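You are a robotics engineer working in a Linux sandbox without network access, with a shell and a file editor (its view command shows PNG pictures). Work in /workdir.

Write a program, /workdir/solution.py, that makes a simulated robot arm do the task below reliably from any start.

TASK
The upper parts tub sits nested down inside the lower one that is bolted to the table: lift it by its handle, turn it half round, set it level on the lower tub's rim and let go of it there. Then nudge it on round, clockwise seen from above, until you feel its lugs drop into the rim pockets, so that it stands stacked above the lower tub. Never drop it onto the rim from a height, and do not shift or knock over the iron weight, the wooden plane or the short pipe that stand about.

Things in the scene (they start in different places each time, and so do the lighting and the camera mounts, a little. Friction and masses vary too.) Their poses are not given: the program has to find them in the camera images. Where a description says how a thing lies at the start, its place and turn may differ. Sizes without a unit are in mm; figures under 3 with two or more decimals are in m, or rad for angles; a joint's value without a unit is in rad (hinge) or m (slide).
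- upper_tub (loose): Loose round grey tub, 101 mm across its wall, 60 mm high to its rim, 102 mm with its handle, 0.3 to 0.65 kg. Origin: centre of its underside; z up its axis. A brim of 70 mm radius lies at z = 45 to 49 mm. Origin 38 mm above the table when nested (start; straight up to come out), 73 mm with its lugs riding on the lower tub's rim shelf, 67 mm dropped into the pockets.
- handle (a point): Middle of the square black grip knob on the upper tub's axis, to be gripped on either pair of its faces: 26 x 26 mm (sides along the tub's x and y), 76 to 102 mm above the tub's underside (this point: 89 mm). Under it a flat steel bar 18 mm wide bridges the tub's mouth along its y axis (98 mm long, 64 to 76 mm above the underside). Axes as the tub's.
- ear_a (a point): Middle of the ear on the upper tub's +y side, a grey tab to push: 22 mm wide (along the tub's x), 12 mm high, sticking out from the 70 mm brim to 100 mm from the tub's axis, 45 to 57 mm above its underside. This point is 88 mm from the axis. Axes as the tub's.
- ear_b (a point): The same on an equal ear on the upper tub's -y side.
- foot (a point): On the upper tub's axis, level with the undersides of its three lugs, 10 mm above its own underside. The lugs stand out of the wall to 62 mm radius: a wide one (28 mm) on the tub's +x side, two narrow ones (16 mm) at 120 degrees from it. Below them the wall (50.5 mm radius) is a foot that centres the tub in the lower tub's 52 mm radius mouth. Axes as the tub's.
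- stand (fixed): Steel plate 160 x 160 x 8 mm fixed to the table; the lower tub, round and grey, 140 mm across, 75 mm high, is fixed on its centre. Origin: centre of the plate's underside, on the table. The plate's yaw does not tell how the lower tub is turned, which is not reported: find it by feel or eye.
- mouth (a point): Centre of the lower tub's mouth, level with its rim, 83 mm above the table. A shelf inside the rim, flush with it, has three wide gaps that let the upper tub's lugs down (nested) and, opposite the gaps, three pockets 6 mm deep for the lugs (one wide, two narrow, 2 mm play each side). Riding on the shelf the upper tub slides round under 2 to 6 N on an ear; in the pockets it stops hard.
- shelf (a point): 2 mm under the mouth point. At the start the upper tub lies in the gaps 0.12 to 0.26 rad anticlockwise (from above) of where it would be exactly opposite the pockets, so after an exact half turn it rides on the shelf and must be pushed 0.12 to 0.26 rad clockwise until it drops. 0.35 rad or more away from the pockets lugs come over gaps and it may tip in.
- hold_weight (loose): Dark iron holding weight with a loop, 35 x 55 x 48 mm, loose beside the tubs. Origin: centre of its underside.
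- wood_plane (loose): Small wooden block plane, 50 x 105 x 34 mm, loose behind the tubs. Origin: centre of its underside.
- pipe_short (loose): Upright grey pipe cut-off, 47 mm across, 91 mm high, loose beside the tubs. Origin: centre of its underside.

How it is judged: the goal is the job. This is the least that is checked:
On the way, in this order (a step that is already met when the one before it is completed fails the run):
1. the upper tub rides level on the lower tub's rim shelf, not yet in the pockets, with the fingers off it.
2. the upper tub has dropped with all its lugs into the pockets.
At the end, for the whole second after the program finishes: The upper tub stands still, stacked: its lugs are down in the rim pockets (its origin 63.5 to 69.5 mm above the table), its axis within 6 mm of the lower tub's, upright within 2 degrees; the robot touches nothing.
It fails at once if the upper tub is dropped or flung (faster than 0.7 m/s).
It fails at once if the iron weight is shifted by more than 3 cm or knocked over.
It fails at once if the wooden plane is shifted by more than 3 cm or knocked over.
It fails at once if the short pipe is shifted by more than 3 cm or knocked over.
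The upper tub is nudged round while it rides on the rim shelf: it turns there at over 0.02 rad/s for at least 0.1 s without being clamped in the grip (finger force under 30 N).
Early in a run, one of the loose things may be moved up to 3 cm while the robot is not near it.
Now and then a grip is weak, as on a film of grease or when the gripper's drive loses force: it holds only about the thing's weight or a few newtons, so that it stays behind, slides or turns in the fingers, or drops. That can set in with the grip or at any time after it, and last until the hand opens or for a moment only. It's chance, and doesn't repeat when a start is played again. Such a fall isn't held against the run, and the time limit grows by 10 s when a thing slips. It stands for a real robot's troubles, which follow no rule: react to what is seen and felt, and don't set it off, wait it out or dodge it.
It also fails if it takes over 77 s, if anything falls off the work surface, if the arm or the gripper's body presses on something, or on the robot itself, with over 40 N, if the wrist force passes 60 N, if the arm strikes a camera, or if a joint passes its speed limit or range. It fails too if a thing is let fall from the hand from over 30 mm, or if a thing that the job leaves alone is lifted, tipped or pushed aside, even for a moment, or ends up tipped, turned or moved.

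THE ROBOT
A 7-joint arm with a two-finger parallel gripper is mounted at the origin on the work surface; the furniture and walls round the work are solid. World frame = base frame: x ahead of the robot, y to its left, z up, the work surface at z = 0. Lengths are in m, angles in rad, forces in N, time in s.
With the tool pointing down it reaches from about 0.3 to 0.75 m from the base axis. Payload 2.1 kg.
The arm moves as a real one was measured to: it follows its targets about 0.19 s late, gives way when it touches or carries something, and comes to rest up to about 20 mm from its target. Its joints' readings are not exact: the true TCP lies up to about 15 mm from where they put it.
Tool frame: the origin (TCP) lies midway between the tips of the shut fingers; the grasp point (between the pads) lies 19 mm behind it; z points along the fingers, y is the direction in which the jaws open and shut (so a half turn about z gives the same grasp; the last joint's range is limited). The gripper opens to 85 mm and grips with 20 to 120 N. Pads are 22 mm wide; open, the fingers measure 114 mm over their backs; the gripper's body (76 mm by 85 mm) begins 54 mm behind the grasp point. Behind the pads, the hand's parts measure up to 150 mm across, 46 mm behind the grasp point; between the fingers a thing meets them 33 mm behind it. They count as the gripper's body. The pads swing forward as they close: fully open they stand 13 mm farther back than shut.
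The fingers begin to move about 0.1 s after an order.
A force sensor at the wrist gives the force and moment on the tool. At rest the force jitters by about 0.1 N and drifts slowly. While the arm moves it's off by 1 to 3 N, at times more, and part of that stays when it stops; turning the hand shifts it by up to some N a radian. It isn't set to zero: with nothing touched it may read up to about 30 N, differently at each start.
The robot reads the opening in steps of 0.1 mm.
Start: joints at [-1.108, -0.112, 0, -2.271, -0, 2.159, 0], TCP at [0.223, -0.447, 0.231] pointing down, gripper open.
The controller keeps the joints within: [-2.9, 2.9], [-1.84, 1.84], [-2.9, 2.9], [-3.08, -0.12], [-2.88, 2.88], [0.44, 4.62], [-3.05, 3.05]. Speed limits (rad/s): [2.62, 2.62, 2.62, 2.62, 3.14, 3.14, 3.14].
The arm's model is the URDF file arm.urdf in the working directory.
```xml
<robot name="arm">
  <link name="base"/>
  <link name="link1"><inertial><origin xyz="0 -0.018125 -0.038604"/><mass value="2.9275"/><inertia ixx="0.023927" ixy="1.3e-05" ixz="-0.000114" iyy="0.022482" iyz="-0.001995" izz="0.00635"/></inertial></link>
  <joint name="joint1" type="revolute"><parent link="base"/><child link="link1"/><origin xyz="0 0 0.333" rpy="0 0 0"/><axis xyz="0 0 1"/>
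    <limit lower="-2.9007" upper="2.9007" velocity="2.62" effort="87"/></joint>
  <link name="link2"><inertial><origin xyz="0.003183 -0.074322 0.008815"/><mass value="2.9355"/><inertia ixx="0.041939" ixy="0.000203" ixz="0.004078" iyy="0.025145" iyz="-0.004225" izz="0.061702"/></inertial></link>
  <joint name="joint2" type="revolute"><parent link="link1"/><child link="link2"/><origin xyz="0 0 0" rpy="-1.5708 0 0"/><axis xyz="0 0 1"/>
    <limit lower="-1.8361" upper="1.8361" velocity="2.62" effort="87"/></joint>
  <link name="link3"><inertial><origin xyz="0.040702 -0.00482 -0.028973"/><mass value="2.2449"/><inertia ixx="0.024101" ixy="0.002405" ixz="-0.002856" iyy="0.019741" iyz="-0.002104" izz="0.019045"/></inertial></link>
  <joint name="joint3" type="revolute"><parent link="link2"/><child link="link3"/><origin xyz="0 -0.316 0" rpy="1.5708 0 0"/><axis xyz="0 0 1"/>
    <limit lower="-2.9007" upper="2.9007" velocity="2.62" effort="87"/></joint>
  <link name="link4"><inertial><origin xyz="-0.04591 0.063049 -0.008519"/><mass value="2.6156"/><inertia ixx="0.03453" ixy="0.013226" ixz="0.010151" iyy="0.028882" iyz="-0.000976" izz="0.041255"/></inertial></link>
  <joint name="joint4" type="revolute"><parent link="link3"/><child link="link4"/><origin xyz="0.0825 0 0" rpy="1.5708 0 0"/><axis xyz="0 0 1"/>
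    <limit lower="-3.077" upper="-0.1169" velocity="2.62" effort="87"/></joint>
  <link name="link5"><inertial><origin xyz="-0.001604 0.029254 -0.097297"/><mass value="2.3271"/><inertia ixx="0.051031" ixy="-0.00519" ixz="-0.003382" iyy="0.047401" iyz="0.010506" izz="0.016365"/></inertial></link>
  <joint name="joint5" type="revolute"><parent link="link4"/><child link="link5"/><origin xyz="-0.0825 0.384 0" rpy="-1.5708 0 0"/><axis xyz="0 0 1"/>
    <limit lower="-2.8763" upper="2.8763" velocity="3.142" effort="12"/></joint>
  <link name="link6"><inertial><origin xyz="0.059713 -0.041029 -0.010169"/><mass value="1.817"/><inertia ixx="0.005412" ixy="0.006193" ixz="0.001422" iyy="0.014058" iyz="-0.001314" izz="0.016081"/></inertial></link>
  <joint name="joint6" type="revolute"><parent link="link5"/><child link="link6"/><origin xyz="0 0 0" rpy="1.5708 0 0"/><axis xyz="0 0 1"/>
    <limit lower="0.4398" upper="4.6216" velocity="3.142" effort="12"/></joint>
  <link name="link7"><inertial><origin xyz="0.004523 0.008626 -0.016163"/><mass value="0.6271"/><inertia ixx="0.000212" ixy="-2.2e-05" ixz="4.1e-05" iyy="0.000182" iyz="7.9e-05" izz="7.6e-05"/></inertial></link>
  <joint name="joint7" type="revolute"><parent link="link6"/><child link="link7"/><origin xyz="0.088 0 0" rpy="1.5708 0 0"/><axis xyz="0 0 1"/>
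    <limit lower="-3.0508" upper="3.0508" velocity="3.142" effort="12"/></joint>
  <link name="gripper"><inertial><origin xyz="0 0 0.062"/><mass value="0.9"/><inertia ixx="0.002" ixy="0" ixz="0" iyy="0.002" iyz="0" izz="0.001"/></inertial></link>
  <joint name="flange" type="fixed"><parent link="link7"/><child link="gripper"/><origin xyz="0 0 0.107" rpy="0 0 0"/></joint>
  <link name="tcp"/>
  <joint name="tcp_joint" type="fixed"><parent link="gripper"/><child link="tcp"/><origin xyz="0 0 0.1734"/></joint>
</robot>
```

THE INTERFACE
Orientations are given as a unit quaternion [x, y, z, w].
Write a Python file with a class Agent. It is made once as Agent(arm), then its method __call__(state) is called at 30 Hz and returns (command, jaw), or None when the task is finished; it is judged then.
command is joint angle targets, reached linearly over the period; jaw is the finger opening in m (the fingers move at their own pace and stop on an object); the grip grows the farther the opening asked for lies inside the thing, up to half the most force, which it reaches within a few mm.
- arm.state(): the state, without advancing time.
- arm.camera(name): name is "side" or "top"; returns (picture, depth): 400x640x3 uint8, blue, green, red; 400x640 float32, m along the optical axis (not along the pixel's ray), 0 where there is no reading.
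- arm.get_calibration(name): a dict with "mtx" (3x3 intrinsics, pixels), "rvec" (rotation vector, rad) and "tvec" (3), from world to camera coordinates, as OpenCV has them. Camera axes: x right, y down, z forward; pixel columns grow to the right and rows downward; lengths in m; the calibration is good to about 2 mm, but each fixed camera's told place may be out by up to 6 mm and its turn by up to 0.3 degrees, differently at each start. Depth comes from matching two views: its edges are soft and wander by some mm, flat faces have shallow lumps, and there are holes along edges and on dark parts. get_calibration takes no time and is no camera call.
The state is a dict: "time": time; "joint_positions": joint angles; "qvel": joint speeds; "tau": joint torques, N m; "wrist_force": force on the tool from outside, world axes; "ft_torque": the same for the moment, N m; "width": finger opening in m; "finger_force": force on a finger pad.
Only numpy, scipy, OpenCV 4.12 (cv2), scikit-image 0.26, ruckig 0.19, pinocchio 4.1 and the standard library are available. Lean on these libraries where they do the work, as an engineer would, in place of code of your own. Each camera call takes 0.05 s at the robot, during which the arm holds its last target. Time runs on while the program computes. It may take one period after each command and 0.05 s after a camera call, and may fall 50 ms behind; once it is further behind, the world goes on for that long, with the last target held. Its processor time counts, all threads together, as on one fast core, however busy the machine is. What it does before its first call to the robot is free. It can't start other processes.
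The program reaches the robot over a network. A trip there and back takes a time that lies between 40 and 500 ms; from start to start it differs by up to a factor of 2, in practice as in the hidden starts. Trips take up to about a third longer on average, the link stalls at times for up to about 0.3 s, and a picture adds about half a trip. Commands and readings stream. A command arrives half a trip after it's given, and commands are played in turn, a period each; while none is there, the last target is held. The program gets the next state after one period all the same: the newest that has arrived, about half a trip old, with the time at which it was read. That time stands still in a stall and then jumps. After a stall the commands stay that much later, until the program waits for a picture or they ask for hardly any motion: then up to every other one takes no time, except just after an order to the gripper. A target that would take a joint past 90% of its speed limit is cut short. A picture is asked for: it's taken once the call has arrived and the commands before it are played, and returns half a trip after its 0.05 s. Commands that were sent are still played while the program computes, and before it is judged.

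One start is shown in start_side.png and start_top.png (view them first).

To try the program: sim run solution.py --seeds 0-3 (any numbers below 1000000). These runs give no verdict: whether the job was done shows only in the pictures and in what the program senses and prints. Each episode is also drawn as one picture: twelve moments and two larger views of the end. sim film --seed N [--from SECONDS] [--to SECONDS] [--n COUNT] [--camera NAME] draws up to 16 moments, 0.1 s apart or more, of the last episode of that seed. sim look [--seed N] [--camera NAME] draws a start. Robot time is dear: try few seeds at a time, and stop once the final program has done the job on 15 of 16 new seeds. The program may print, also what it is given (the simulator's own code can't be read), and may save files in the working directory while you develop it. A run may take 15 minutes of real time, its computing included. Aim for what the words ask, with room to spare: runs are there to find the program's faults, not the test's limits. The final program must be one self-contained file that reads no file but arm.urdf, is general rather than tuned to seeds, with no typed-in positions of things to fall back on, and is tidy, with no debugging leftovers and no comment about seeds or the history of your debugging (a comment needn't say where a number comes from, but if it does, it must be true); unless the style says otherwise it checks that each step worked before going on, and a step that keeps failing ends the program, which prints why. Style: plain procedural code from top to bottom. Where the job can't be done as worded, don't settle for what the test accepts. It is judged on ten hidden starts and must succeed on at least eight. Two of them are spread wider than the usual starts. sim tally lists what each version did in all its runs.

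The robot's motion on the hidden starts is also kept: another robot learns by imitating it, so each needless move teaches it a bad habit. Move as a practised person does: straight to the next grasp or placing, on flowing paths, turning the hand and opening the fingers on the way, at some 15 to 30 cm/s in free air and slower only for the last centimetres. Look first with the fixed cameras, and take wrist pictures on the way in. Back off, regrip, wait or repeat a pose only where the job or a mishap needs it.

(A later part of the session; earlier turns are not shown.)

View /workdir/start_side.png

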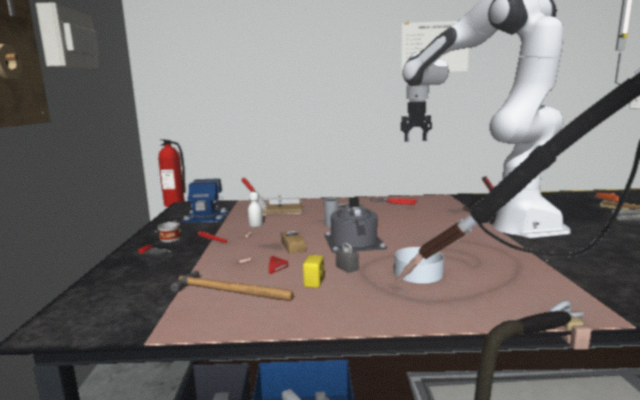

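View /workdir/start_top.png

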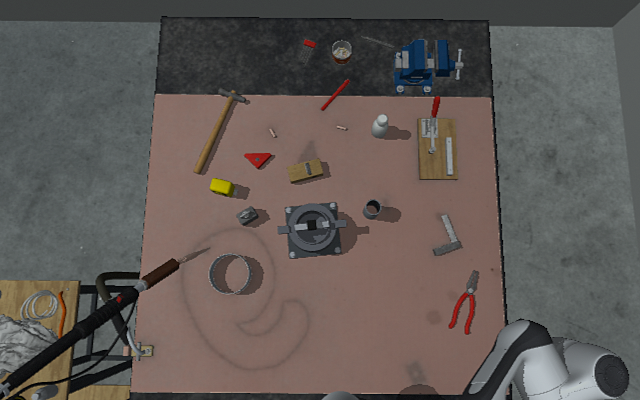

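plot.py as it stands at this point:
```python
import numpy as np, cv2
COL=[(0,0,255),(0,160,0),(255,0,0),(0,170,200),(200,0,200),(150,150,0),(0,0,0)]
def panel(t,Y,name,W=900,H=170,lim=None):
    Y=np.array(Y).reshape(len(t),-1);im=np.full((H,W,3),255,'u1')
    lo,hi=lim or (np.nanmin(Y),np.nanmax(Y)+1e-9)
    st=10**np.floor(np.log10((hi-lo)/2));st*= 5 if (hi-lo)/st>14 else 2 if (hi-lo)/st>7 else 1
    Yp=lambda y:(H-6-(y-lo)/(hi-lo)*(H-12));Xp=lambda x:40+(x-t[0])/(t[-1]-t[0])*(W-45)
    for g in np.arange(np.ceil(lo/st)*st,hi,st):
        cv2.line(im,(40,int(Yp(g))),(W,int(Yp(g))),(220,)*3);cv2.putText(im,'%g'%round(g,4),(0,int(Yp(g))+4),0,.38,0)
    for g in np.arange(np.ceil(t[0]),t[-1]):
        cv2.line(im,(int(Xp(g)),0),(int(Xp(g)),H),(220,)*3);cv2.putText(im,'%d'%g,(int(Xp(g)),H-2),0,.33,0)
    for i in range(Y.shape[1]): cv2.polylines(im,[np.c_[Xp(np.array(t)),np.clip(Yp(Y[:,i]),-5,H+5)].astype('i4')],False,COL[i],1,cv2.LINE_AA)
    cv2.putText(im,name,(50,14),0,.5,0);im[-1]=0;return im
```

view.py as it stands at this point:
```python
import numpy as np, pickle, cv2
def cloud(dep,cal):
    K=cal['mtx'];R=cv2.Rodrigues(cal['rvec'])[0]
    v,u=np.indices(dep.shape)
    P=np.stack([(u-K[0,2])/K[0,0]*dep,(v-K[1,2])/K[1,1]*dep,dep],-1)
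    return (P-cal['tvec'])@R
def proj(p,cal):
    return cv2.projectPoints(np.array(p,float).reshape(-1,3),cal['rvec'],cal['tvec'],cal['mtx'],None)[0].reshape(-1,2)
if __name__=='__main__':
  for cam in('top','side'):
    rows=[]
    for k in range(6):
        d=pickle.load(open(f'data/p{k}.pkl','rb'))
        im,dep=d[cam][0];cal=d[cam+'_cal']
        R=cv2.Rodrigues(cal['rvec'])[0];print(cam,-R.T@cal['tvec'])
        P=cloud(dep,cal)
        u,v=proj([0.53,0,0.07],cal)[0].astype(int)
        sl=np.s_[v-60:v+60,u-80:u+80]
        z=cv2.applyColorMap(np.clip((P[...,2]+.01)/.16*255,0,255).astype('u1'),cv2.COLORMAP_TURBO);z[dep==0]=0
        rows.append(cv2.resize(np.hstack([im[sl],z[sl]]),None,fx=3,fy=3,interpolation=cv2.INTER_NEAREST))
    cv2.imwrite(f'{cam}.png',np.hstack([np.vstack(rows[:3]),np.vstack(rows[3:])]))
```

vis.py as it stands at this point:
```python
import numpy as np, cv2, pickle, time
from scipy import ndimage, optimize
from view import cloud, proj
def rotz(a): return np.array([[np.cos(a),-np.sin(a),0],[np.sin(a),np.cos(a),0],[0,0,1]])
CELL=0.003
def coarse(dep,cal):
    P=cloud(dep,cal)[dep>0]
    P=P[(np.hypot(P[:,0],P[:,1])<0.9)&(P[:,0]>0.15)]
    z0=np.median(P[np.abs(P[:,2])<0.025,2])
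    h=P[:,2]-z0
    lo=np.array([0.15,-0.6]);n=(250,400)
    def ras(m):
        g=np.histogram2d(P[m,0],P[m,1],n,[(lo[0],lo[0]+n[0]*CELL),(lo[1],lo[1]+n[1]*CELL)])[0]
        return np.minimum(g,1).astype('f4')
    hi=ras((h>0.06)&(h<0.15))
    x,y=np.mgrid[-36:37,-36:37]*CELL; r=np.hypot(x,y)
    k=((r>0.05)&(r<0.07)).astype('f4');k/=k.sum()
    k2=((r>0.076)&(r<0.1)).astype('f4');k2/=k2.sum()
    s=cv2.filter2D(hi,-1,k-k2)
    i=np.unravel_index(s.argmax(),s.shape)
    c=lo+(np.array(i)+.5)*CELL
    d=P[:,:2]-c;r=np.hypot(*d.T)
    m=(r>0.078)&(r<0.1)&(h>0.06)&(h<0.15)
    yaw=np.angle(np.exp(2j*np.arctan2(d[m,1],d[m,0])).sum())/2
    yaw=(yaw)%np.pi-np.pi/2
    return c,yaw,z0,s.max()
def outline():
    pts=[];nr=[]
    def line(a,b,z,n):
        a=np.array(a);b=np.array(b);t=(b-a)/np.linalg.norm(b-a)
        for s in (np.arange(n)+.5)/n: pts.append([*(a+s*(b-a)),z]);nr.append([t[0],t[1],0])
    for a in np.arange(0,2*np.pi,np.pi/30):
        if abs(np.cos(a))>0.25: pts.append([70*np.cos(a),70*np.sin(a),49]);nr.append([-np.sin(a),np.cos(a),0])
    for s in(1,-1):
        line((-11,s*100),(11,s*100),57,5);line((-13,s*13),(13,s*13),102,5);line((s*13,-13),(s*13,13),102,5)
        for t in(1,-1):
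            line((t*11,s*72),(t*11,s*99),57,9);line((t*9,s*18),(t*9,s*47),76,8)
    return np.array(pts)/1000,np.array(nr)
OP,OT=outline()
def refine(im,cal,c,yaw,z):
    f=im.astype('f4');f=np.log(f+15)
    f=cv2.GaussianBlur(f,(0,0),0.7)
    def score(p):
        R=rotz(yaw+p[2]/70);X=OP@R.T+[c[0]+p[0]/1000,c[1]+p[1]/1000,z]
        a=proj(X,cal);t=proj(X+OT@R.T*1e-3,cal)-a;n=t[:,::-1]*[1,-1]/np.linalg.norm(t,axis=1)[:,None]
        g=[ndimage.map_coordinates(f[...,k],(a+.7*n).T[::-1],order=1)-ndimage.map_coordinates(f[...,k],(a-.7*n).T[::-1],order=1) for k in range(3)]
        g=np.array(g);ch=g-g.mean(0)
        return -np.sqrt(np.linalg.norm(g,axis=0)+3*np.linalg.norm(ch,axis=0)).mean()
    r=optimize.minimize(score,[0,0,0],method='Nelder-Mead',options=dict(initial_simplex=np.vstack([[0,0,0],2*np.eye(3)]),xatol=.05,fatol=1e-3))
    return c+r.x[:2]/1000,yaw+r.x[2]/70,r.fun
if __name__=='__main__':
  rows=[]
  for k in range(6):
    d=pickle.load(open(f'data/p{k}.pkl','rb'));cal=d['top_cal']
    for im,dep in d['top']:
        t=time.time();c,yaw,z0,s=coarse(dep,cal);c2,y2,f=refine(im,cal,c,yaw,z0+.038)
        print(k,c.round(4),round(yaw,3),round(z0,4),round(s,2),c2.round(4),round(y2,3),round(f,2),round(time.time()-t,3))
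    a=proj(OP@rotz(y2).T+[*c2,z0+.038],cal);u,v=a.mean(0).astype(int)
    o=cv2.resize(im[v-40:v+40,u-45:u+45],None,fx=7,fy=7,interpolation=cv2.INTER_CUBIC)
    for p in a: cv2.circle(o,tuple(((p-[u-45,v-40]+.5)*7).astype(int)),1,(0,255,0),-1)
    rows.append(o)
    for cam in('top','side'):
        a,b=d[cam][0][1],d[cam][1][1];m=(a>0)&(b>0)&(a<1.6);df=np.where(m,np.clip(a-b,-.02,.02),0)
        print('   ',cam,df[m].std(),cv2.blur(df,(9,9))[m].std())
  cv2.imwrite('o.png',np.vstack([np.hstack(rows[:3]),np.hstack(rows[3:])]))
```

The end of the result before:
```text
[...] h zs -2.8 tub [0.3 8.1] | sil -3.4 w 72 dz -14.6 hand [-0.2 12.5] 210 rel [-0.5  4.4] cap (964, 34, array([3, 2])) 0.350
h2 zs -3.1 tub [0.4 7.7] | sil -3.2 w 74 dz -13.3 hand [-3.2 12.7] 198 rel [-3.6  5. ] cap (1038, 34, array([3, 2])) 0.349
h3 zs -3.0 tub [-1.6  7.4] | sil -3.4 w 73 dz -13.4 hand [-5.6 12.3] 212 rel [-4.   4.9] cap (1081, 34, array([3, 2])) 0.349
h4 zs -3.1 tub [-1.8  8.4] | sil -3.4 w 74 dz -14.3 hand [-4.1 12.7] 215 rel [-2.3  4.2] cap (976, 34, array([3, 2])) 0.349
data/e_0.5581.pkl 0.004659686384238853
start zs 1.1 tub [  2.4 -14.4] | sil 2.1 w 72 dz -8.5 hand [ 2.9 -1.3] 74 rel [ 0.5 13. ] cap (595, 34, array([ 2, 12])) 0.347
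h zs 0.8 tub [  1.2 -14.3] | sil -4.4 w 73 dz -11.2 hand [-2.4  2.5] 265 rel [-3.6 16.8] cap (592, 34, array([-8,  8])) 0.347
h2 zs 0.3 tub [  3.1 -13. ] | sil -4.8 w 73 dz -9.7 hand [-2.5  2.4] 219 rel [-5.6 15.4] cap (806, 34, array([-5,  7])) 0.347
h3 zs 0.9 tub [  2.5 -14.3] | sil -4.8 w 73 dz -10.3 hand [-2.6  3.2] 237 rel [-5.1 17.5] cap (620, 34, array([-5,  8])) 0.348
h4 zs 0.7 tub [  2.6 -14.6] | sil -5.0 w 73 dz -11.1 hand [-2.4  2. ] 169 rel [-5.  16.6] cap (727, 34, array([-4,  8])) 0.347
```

```bash
cd /workdir; cat > solution.py <<'E'
"""Stack the nested upper tub on the lower one.

The top camera finds the tub. The side camera measures the hand against it, which cancels the
errors of the joint readings and of the camera mounts. The tub is lifted until its lugs clear the
shelf while its foot is still guided by the mouth, turned half round, set down and let go. One open
finger then pushes an ear clockwise until the tub stops hard.

Motions are generators that yield one (joint targets, jaw) command per period. A hand pose is
[x, y, z, yaw, lean about x, lean about y] of the TCP, with the fingers down at no lean.
"""
from collections import deque
from types import SimpleNamespace

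import cv2
import numpy as np
import pinocchio as pin
import ruckig
from scipy import ndimage, optimize

DT = 1 / 30
UP = np.array([0.0, 0.0, 1.0])

# Heights of the upper tub's origin above the table.
NESTED, ON_SHELF, STACKED, CARRIED = 0.038, 0.073, 0.067, 0.078
# Sizes in the upper tub's frame.
BRIM_RADIUS, BRIM_TOP, KNOB_TOP, KNOB_WIDTH, EAR_WIDTH = 0.070, 0.049, 0.102, 0.026, 0.022
GRIP_HEIGHT, GRIP_HEIGHT_OVER_BAR, PUSH_HEIGHT, PUSH_RADIUS = 0.071, 0.080, 0.036, 0.090
# The hand.
OPEN, SHUT = 0.055, 0.0
FLANGE_TO_TCP, BODY_RADIUS = 0.1734, 0.0375
WRIST_LIMIT = 2.95

# The arm's servo acts as joint springs plus a Cartesian spring at the flange, against dry friction.
JOINT_STIFFNESS = np.diag([40.0, 30, 50, 25, 35, 25, 10])
JOINT_DAMPING = np.diag([4.0, 6, 5, 5, 3, 2, 1])
FLANGE_STIFFNESS = np.diag([400.0, 400, 400, 15, 15, 15])
FLANGE_DAMPING = np.diag([37.0, 37, 37, 2, 2, 2])
FRICTION = np.array([0.58, 1.05, 0.0, 0.93, 0.0, 0.84, 0.44])
TORQUE_BIAS = np.array([-0.08, -1.5, 0.0, 0.83, 0.0, 0.17, 0.03])
MOVING_JOINTS = [0, 1, 3, 5, 6, 4]

MODEL = pin.buildModelFromUrdf("arm.urdf")
DATA = MODEL.createData()
TCP, FLANGE = MODEL.getFrameId("tcp"), MODEL.getFrameId("gripper")


class Failure(Exception):
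    """The job can't be carried on."""


# ---------------------------------------------------------------- geometry

def turn_z(angle):
    return pin.exp3(angle * UP)


def nearest(angle, near, period):
    """The angle equal to `angle` modulo `period` that lies closest to `near`."""
    return near + (angle - near + period / 2) % period - period / 2


def leaning(lean):
    return pin.exp3(np.append(lean, 0.0))


def hand_rotation(pose):
    return leaning(pose[4:]) @ turn_z(pose[3]) @ np.diag([1.0, -1.0, -1.0])


def jacobian(q, frame):
    return pin.computeFrameJacobian(MODEL, DATA, q, frame, pin.LOCAL_WORLD_ALIGNED).copy()


def hand_pose(q):
    pin.framesForwardKinematics(MODEL, DATA, q)
    position, rotation = DATA.oMf[TCP].translation, DATA.oMf[TCP].rotation
    yaw = nearest(np.arctan2(rotation[1, 0], rotation[0, 0]), q[0] + q[2] - q[6], 2 * np.pi)
    return np.r_[position, yaw, rotation[1, 2], -rotation[0, 2]]


def joints_for(pose, q):
    """Inverse kinematics near `q`, with the elbow's swivel left as it is."""
    q = q.copy()
    for _ in range(3):
        pin.framesForwardKinematics(MODEL, DATA, q)
        tcp = DATA.oMf[TCP]
        error = np.r_[pose[:3] - tcp.translation, pin.log3(hand_rotation(pose) @ tcp.rotation.T)]
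        q[MOVING_JOINTS] += np.linalg.solve(jacobian(q, TCP)[:, MOVING_JOINTS], error)
    return q


# ---------------------------------------------------------------- vision

def take_picture(robot, name):
    """Colour image, world points and calibration of one camera."""
    colour, depth = robot.arm.camera(name)
    calibration = robot.arm.get_calibration(name)
    robot.state = robot.arm.state()
    mtx, shift = np.asarray(calibration["mtx"]), np.ravel(calibration["tvec"])
    rotation = cv2.Rodrigues(np.asarray(calibration["rvec"], float))[0]
    rows, columns = np.nonzero((depth > 0) & (depth < 2.0))
    rays = np.c_[columns, rows, np.ones(len(rows))] @ np.linalg.inv(mtx).T
    points = (rays * depth[rows, columns, None] - shift) @ rotation
    return SimpleNamespace(colour=colour.astype(np.float32), points=points, mtx=mtx,
                           rotation=rotation, shift=shift, eye=-rotation.T @ shift)


def project(picture, points):
    """Pixel (row, column) of world points."""
    pixels = (points @ picture.rotation.T + picture.shift) @ picture.mtx.T
    return pixels[..., 1::-1] / pixels[..., 2:]


def sample(image, pixels):
    return ndimage.map_coordinates(image, np.moveaxis(pixels, -1, 0), order=1, mode="nearest")


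def table_level(points, centre):
    """Height at which a camera sees the table round the tubs."""
    distance = np.linalg.norm(points[:, :2] - centre, axis=1)
    return np.median(points[(distance > 0.12) & (distance < 0.25) & (abs(points[:, 2]) < 0.03), 2])


def tub_outline():
    """Points and tangents along the upper edges of the brim, ears, bar and knob."""
    angles = np.linspace(0, 2 * np.pi, 60, endpoint=False)
    angles = angles[abs(np.cos(angles)) > 0.25]
    points = [(70 * np.cos(a), 70 * np.sin(a), 49) for a in angles]
    tangents = [(-np.sin(a), np.cos(a), 0) for a in angles]
    edges = [((-11, 100, 57), (11, 100, 57), 5), ((-13, 13, 102), (13, 13, 102), 5),
             ((13, -13, 102), (13, 13, 102), 5)]
    for side in (1, -1):
        edges += [((11 * side, 72, 57), (11 * side, 99, 57), 9),
                  ((9 * side, 18, 76), (9 * side, 47, 76), 8)]
    for start, end, count in edges:
        for half in (np.array([1, 1, 1]), np.array([-1, -1, 1])):
            a, b = half * start, half * end
            points += list(np.linspace(a, b, 2 * count + 1)[1::2])
            tangents += [(b - a) / np.linalg.norm(b - a)] * count
    return np.array(points) / 1000, np.array(tangents)


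OUTLINE, OUTLINE_TANGENTS = tub_outline()


def edge_image(picture):
    return cv2.GaussianBlur(np.log(picture.colour + 15), (0, 0), 0.7)


def outline_contrast(picture, image, origin, rotation):
    """How strongly the image changes across the outline of a tub in this pose."""
    points = origin + OUTLINE @ rotation.T
    pixels = project(picture, points)
    along = project(picture, points + 0.001 * OUTLINE_TANGENTS @ rotation.T) - pixels
    across = 0.7 * along[:, ::-1] * [1, -1] / np.linalg.norm(along, axis=1, keepdims=True)
    step = np.array([sample(image[..., k], pixels + across) - sample(image[..., k], pixels - across)
                     for k in range(3)])
    hue_step = step - step.mean(axis=0)
    return np.sqrt(np.linalg.norm(step, axis=0) + 3 * np.linalg.norm(hue_step, axis=0)).mean()


def find_ring(points):
    """Centre of the free-standing raised ring that the brim makes, or None."""
    cell, low, high = 0.003, np.array([0.15, -0.6]), np.array([0.9, 0.6])
    level = np.median(points[abs(points[:, 2]) < 0.03, 2])
    raised = points[abs(points[:, 2] - level - 0.105) < 0.045]
    grid = np.histogram2d(*raised[:, :2].T, np.rint((high - low) / cell).astype(int), np.c_[low, high])[0]
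    radius = np.hypot(*np.mgrid[-34:35, -34:35]) * cell
    ring, surround = (radius > 0.05) & (radius < BRIM_RADIUS), (radius > 0.076) & (radius < 0.1)
    score = cv2.filter2D(np.minimum(grid, 1), -1, ring / ring.sum() - surround / surround.sum())
    if score.max() < 0.4:
        return None
    return low + (np.array(np.unravel_index(score.argmax(), score.shape)) + 0.5) * cell


def find_tub(robot):
    """The upper tub from above: origin (z above the table), yaw modulo pi, and lean; or None."""
    picture = take_picture(robot, "top")
    centre = find_ring(picture.points)
    if centre is None:
        return None
    level = table_level(picture.points, centre)
    points = picture.points - np.append(centre, level)
    points = points[abs(points[:, 2] - 0.11) < 0.055]
    radius = np.hypot(points[:, 0], points[:, 1])

    brim = points[(radius > 0.054) & (radius < 0.064)]
    plane = optimize.least_squares(lambda p: p[0] + brim[:, :2] @ p[1:] - brim[:, 2],
                                   [np.median(brim[:, 2]), 0, 0], loss="cauchy", f_scale=0.004).x
    lean = np.arctan([plane[2], -plane[1]])
    if np.linalg.norm(lean) < 0.06:
        lean = np.zeros(2)
    origin = np.append(centre, plane[0]) - BRIM_TOP * leaning(lean) @ UP

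    ears = points[(radius > 0.078) & (radius < 0.1) & (abs(points[:, 2] - plane[0] - points[:, :2] @ plane[1:]) < 0.02)]
    if len(ears) < 15:
        return None
    yaw = np.angle(np.exp(2j * np.arctan2(ears[:, 1], ears[:, 0])).sum()) / 2 - np.pi / 2

    image = edge_image(picture)
    fit = optimize.minimize(
        lambda p: -outline_contrast(picture, image, origin + [p[0], p[1], level],
                                    leaning(lean) @ turn_z(yaw + p[2] / BRIM_RADIUS)),
        np.zeros(3), method="Nelder-Mead",
        options=dict(initial_simplex=0.002 * np.eye(4, 3, -1), xatol=1e-4, fatol=1e-3)).x
    return SimpleNamespace(origin=origin + [fit[0], fit[1], 0], yaw=yaw + fit[2] / BRIM_RADIUS, lean=lean)


def fit_cylinder(picture, centre, radius, bottom, top):
    """Axis (x, y) of an upright cylinder near `centre`, from its face to the camera; or None."""
    band = picture.points[(picture.points[:, 2] > bottom) & (picture.points[:, 2] < top), :2]
    for reach in (0.035, 0.012):
        offsets = band - centre
        face = band[(np.linalg.norm(offsets, axis=1) < radius + reach) & (offsets @ (picture.eye[:2] - centre) > -0.015)]
        if len(face) < 40:
            return None
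        centre = optimize.least_squares(lambda c: np.linalg.norm(face - c, axis=1) - radius, centre,
                                        loss="cauchy", f_scale=0.003).x
    return centre


def find_stand(picture, centre):
    """Where the side camera sees the lower tub's axis meet the table, or None."""
    level = table_level(picture.points, centre)
    axis = fit_cylinder(picture, centre, BRIM_RADIUS, level + 0.025, level + 0.07)
    return None if axis is None else np.append(axis, level)


def find_hand_offset(picture, pose):
    """Where the side camera sees the gripper's black body, less where the joints put it; or None."""
    flange = pose[:3] - FLANGE_TO_TCP * hand_rotation(pose)[:, 2]
    toward = np.append(picture.eye[:2] - flange[:2], 0.0)
    toward /= np.linalg.norm(toward)
    sideways = np.cross(toward, UP)
    across, heights = np.arange(-80, 81) / 1000, np.arange(-80, 36) / 1000
    patch = flange + across[None, :, None] * sideways + heights[:, None, None] * UP
    grey = sample(picture.colour.mean(axis=2), project(picture, patch))
    dark = grey < np.percentile(grey, [10, 70]).mean()
    body_rows = np.flatnonzero(ndimage.binary_opening(dark, np.ones((12, 62))).any(axis=1))
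    if len(body_rows) == 0 or body_rows[-1] < 40:
        return None
    top = body_rows[-1]
    middle = across[np.nonzero(dark[top - 40:top - 6])[1]].mean()
    top_z = flange[2] + heights[top]
    axis = fit_cylinder(picture, (flange + middle * sideways)[:2], BODY_RADIUS, top_z - 0.043, top_z - 0.007)
    if axis is None:
        return None
    return middle * sideways + (axis - flange[:2]) @ toward[:2] * toward + heights[top] * UP


# ---------------------------------------------------------------- motion

def make_robot(arm, state):
    q = np.array(state["joint_positions"], float)
    pose = hand_pose(q)
    return SimpleNamespace(arm=arm, state=state, q=q, pose=pose, recent=deque([pose] * 10, 10),
                           trim=np.zeros(6), friction=np.zeros(7), jaw=state["width"], load=0.0,
                           forces=deque([np.array(state["wrist_force"])], 4), trimmed_at=state["time"])


def measured_pose(robot):
    return hand_pose(np.asarray(robot.state["joint_positions"]))


def wrist_force(robot):
    return np.mean(robot.forces, axis=0)


def command(robot, pose, trimmed=1.0):
    """The command that takes the hand to `pose`, with friction, damping and load fed forward.

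    What error remains is integrated away along the `trimmed` axes; the others stay soft.
    """
    robot.pose = np.array(pose)
    robot.recent.append(robot.pose)
    if robot.state["time"] > robot.trimmed_at:
        robot.trimmed_at = robot.state["time"]
        actual, due = measured_pose(robot), np.array(robot.recent)[:-3]
        error = np.clip(actual, due.min(axis=0), due.max(axis=0)) - actual
        limit = np.array([0.004, 0.004, 0.004, 0.01, 0.01, 0.01])
        robot.trim += 2.5 * DT * np.clip(error, -limit, limit) * trimmed
        robot.trim = np.clip(robot.trim, -4 * limit, 4 * limit)

    q = joints_for(robot.pose, robot.q)
    step, robot.q = q - robot.q, q
    robot.friction = np.clip(robot.friction + step / 0.0005, -1, 1)
    flange = jacobian(q, FLANGE)
    stiffness = JOINT_STIFFNESS + flange.T @ FLANGE_STIFFNESS @ flange
    damping = JOINT_DAMPING + flange.T @ FLANGE_DAMPING @ flange
    torque = TORQUE_BIAS + FRICTION * robot.friction + 0.8 * damping @ step / DT + robot.load * flange[2]
    return joints_for(robot.pose + robot.trim, q) + np.linalg.solve(stiffness, torque), robot.jaw


def path(poses, speed, rounding=0.015):
    """One pose per period along a smooth path through `poses`, with its corners rounded."""
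    poses = np.array(poses)
    metres = np.array([1, 1, 1, 0.15, 0.4, 0.4])
    marks = np.r_[0, np.cumsum(np.linalg.norm(np.diff(poses, axis=0) * metres, axis=1) + 1e-6)]
    knots = np.linspace(0, marks[-1], 400)
    line = np.array([np.interp(knots, marks, column) for column in poses.T]).T
    sigma = min(rounding / 2 / knots[1], 80)
    line = np.pad(line, ((399, 399), (0, 0)), "reflect", reflect_type="odd")
    line = ndimage.gaussian_filter1d(line, sigma, axis=0)[399:-399]

    request, timing = ruckig.InputParameter(1), ruckig.Trajectory(1)
    request.current_position, request.target_position = [0.0], [marks[-1]]
    request.max_velocity, request.max_acceleration, request.max_jerk = [speed], [0.6], [3.0]
    ruckig.Ruckig(1).calculate(request, timing)
    times = np.linspace(0, timing.duration, int(timing.duration / DT) + 2)[1:]
    progress = [timing.at_time(t)[0][0] for t in times]
    return np.array([np.interp(progress, knots, column) for column in line.T]).T


def move(robot, poses, speed, rounding=0.015, trimmed=1.0):
    for pose in path([robot.pose, *poses], speed, rounding):
        yield command(robot, pose, trimmed)


def hold(robot, seconds, trimmed=1.0):
    for _ in range(round(seconds / DT)):
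        yield command(robot, robot.pose, trimmed)


def settle(robot, tolerance, timeout=1.0, trimmed=1.0):
    """Wait until the hand has caught up with its target; say whether it did."""
    for _ in range(round(timeout / DT)):
        error = (measured_pose(robot) - robot.pose) * trimmed * [1, 1, 1, 0.1, 0.1, 0.1]
        if abs(error).max() < tolerance:
            return True
        yield command(robot, robot.pose, trimmed)
    return False


def raised(pose, height):
    return pose + [0, 0, height, 0, 0, 0]


# ---------------------------------------------------------------- the job

NOT_SIDEWAYS = np.array([0, 0, 1, 1, 1, 1])


def job(robot):
    tub = find_tub(robot)
    print("tub", tub)
    yaw = nearest(tub.yaw + np.pi / 2, np.pi / 2, np.pi)
    robot.jaw = OPEN
    hover = np.r_[tub.origin[:2], NESTED + KNOB_TOP + 0.045, yaw, 0, 0]
    yield from move(robot, [hover], 0.3)
    yield from settle(robot, 0.003)
    picture = take_picture(robot, "side")
    stand = find_stand(picture, tub.origin[:2])
    offset = find_hand_offset(picture, measured_pose(robot))
    base = stand - offset
    print(robot.state["time"], "stand", stand, "offset", offset, "base - top", base[:2] - tub.origin[:2])
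    grip = np.r_[base + (NESTED + GRIP_HEIGHT) * UP, yaw, 0, 0]
    yield from move(robot, [raised(grip, 0.04), grip], 0.15)
    yield from settle(robot, 0.0015)
    empty = wrist_force(robot)
    robot.jaw = SHUT
    yield from hold(robot, 0.6, 0)
    start = measured_pose(robot)
    print(robot.state["time"], "gripped", robot.state["width"], robot.state["finger_force"], (start - grip) * 1000)
    robot.pose[:3] = start[:3]
    for pose in path([robot.pose, raised(robot.pose, CARRIED - NESTED)], 0.06):
        robot.load += 0.2 * (np.clip(empty[2] - wrist_force(robot)[2], 3, 6.5) - robot.load)
        yield command(robot, pose, NOT_SIDEWAYS)
    yield from settle(robot, 0.001, 1.5, NOT_SIDEWAYS)
    print(robot.state["time"], "lifted", (measured_pose(robot) - start) * 1000, wrist_force(robot) - empty)
    take_picture(robot, "side")
    yield from move(robot, [robot.pose - [0, 0, 0, np.pi, 0, 0]], 0.22, trimmed=NOT_SIDEWAYS)
    yield from settle(robot, 0.0015, 1.0, NOT_SIDEWAYS)
    print(robot.state["time"], "turned", (measured_pose(robot) - start) * 1000, wrist_force(robot) - empty)
    for _ in range(40):
        yield command(robot, raised(robot.pose, -0.02 * DT), 0)
        if wrist_force(robot)[2] - empty[2] > -0.5:
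            break
    end = measured_pose(robot)
    print(robot.state["time"], "down", (end - start) * 1000, wrist_force(robot) - empty)
    robot.load, robot.jaw = 0, OPEN
    robot.pose[2] = end[2]
    yield from hold(robot, 0.35, 0)
    take_picture(robot, "side")
    axis = np.r_[(start[:2] + end[:2]) / 2, base[2]]
    ear = nearest(tub.yaw, 0, np.pi)

    def pushing(a):
        return np.r_[axis + turn_z(ear + a) @ [(OPEN - EAR_WIDTH) / 2, PUSH_RADIUS, ON_SHELF + PUSH_HEIGHT], yaw - np.pi + a, 0, 0]
    a = 0.08
    yield from move(robot, [raised(pushing(a), GRIP_HEIGHT - PUSH_HEIGHT), pushing(a)], 0.15)
    yield from settle(robot, 0.002)
    free = wrist_force(robot)
    while a > -0.55:
        a -= 0.2 * DT
        yield command(robot, pushing(a), 0)
        if np.linalg.norm((wrist_force(robot) - free)[:2]) > 10:
            break
    print(robot.state["time"], "pushed", a, wrist_force(robot) - free)
    take_picture(robot, "side")
    yield from move(robot, [pushing(a + 0.3), raised(pushing(a + 0.3), 0.11)], 0.2)
    yield from hold(robot, 0.2)
    take_picture(robot, "side")


class Agent:
    def __init__(self, arm):
        self.arm = arm
        self.robot = self.steps = None

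    def __call__(self, state):
        if self.robot is None:
            self.robot = make_robot(self.arm, state)
            self.steps = job(self.robot)
        self.robot.state = state
        self.robot.forces.append(np.array(state["wrist_force"]))
        try:
            return next(self.steps, None)
        except Failure as failure:
            print("Giving up:", failure)
            return None
E
cat > devtail.py <<'E'

import pickle as _pk, traceback as _tb
np.set_printoptions(precision=4,suppress=True,linewidth=160)
_Base=Agent
class _Arm:
    def __init__(s,a,L): s.a=a;s.L=L
    def state(s): return s.a.state()
    def get_calibration(s,n): return s.a.get_calibration(n)
    def camera(s,n):
        r=s.a.camera(n);s.L['pics'].append((n,r,s.a.get_calibration(n),s.a.state()));return r
class Agent(_Base):
    def __init__(s,arm):
        s.L=dict(pics=[],log=[]);super().__init__(_Arm(arm,s.L))
    def __call__(s,st):
        try: r=super().__call__(st)
        except Exception: print(_tb.format_exc());r=None
        if r is None:
            n='data/r_%d.pkl'%int(abs(s.L['pics'][0][2]['tvec'][0]*1e7)%10000);_pk.dump(s.L,open(n,'wb'));print(n);return
        s.L['log'].append((st,r[0].copy(),r[1],s.robot.pose.copy(),s.robot.trim.copy(),s.robot.load));return r
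E
cat > pl.py <<'E'
import pickle,sys
from solution import *;from plot import *
cols=[]
for f in sys.argv[1:]:
    f,*w=f.split(':')
    L=pickle.load(open(f'data/r_{f}.pkl','rb'));g=L['log']
    if w: g=[x for x in g if float(w[0])<x[0]['time']<float(w[1])]
    A=lambda k:np.array([x[0][k] for x in g]);t=A('time');p=np.array([hand_pose(q) for q in A('joint_positions')]);ref=np.array([x[3] for x in g]);tr=np.array([x[4] for x in g])
    P=lambda *a,**k:panel(t,*a,W=1900//max(2,len(sys.argv)-1),H=150,**k)
    F=A('wrist_force');i=np.argmax(A('finger_force')>5)-8
    cols.append(np.vstack([P((p-ref)[:,:3]*1e3,f+' err',lim=(-16,16)),P(np.c_[(p-ref)[:,4:],(p-ref)[:,3]]*1e3,'rot err',lim=(-50,50)),P(np.c_[p[:,2],ref[:,2]]*1e3,'z'),P((p[:,:2]-p[i,:2])*1e3,'xy',lim=(-30,30)),P(tr*1e3,'trim'),P(F-F[i],'F'),P(A('ft_torque')-A('ft_torque')[i],'T'),P(np.c_[A('width')*1e3,A('finger_force')],'w,ff')]))
cv2.imwrite('o.png',np.hstack(cols))
E
cat > go.sh <<'E'
cat solution.py devtail.py > dev.py; sim run dev.py --seeds $1
E
sh go.sh 0-2
```

```text
seed 0: ran (21.36 s)
  peaks (forces smoothed over 0.04 s; joint_speed as a share of its limit): {'wrist_N': 14.07, 'joint_speed': 0.48}
  printed:
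    tub namespace(origin=array([0.5502, 0.0474, 0.0352]), yaw=np.float64(-0.2086063522869915), lean=array([0., 0.]))
    3.3167 stand [ 0.549   0.0549 -0.0026] offset [-0.0032  0.0118 -0.017 ] base - top [ 0.0021 -0.0042]
    5.8167 gripped 0.024852000000000003 59.56821799278259 [ 3.2146  0.7163  0.5306  4.1196  1.6833 -8.5844]
    8.2833 lifted [-1.2308  4.3586 45.2585 -4.7577 -1.8079 17.4986] [ 0.3533 -0.1637 -1.7956]
    12.1583 turned [    0.3495    15.347     44.564  -3158.4384   -11.5683     1.3924] [6.8208 8.6433 4.5035]
    12.1917 down [    0.3532    15.3443    44.5684 -3158.4476   -11.5665     1.3839] [6.762  8.5984 4.4546]
    18.1917 pushed -0.553333333333333 [ 2.9424 -5.8264 -2.3512]
    data/r_2471.pkl
seed 1: ran (21.53 s)
  peaks (forces smoothed over 0.04 s; joint_speed as a share of its limit): {'wrist_N': 9.31, 'joint_speed': 0.47}
  printed:
    tub namespace(origin=array([0.5582, 0.04  , 0.0374]), yaw=np.float64(-2.969678262834097), lean=array([0., 0.]))
    3.45 stand [0.5606 0.026  0.0015] offset [-0.0049  0.0021 -0.011 ] base - top [ 0.0072 -0.0161]
    5.8833 gripped 0.024852000000000003 61.88167333602905 [  3.6061   1.05     1.3904   6.9632   1.8028 -12.8412]
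    8.35 lifted [-0.644   6.4204 46.304  -8.4307 -1.516  21.6938] [-0.006  -0.2685 -4.863 ]
    12.2417 turned [    2.7982    17.0302    45.382  -3145.1653    -1.5992     9.9502] [ 1.7106 -2.214   0.866 ]
    12.275 down [    2.8297    17.0626    45.4022 -3145.8256    -1.6349    10.4621] [ 1.7426 -2.196   0.8965]
    18.3083 pushed -0.553333333333333 [-1.4674  0.017   0.0997]
    data/r_2889.pkl
seed 2: ran (20.42 s)
  peaks (forces smoothed over 0.04 s; joint_speed as a share of its limit): {'wrist_N': 7.35, 'joint_speed': 0.47}
  printed:
    tub namespace(origin=array([ 0.5288, -0.0162,  0.0365]), yaw=np.float64(-0.4849926632041022), lean=array([0., 0.]))
    3.1167 stand [ 0.5339 -0.0134 -0.0067] offset [ 0.0026  0.0106 -0.017 ] base - top [ 0.0025 -0.0078]
    5.6167 gripped 0.024966000000000002 60.43275475502014 [ 2.3555  1.4441  1.2021  5.4518  1.6725 -6.4263]
    8.0833 lifted [ 0.8298  7.6372 46.6749 -8.3278  0.4234 18.0519] [-0.0318 -0.0563  0.5922]
    11.1 turned [    2.0539     7.522     38.9548 -3132.257     -3.8612     4.3281] [ 0.2678 -2.3266  0.4492]
    11.1333 down [    2.0545     7.5252    38.9533 -3133.4865    -3.8607     4.329 ] [ 0.2776 -2.3355  0.4596]
    17.15 pushed -0.553333333333333 [-0.9362  0.4712  0.2224]
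    data/r_7176.pkl
seed 0 drawn, picture: /workdir/pics/film_12_0.png
seed 1 drawn, picture: /workdir/pics/film_12_1.png
seed 2 drawn, picture: /workdir/pics/film_12_2.png
3 run
```

```bash
cd /workdir; python3 pl.py 2471 2889 7176; cat > sv.py <<'E'
import pickle,sys,cv2,numpy as np
from solution import *;from view import proj
rows=[]
for f in sys.argv[1:]:
    L=pickle.load(open(f'data/r_{f}.pkl','rb'));r=[]
    for n,(im,d),cal,st in L['pics'][1:]:
        if not r: p=hand_pose(st['joint_positions'])[:3];p[2]=.13
        u,v=proj(p,cal)[0].astype(int);o=cv2.resize(np.clip(im[v-50:v+45,u-45:u+45]*1.4,0,255).astype('u1'),None,fx=4,fy=4,interpolation=cv2.INTER_CUBIC);cv2.putText(o,'%s %.1f'%(f,st['time']),(5,15),0,.5,(0,0,255));r.append(o)
    rows.append(np.hstack(r))
W=max(r.shape[1] for r in rows)
cv2.imwrite('o2.png',np.vstack([np.pad(r,((0,0),(0,W-r.shape[1]),(0,0))) for r in rows]))
E
python3 sv.py 2471 2889 7176
```

View /workdir/o.png

View /workdir/o2.png

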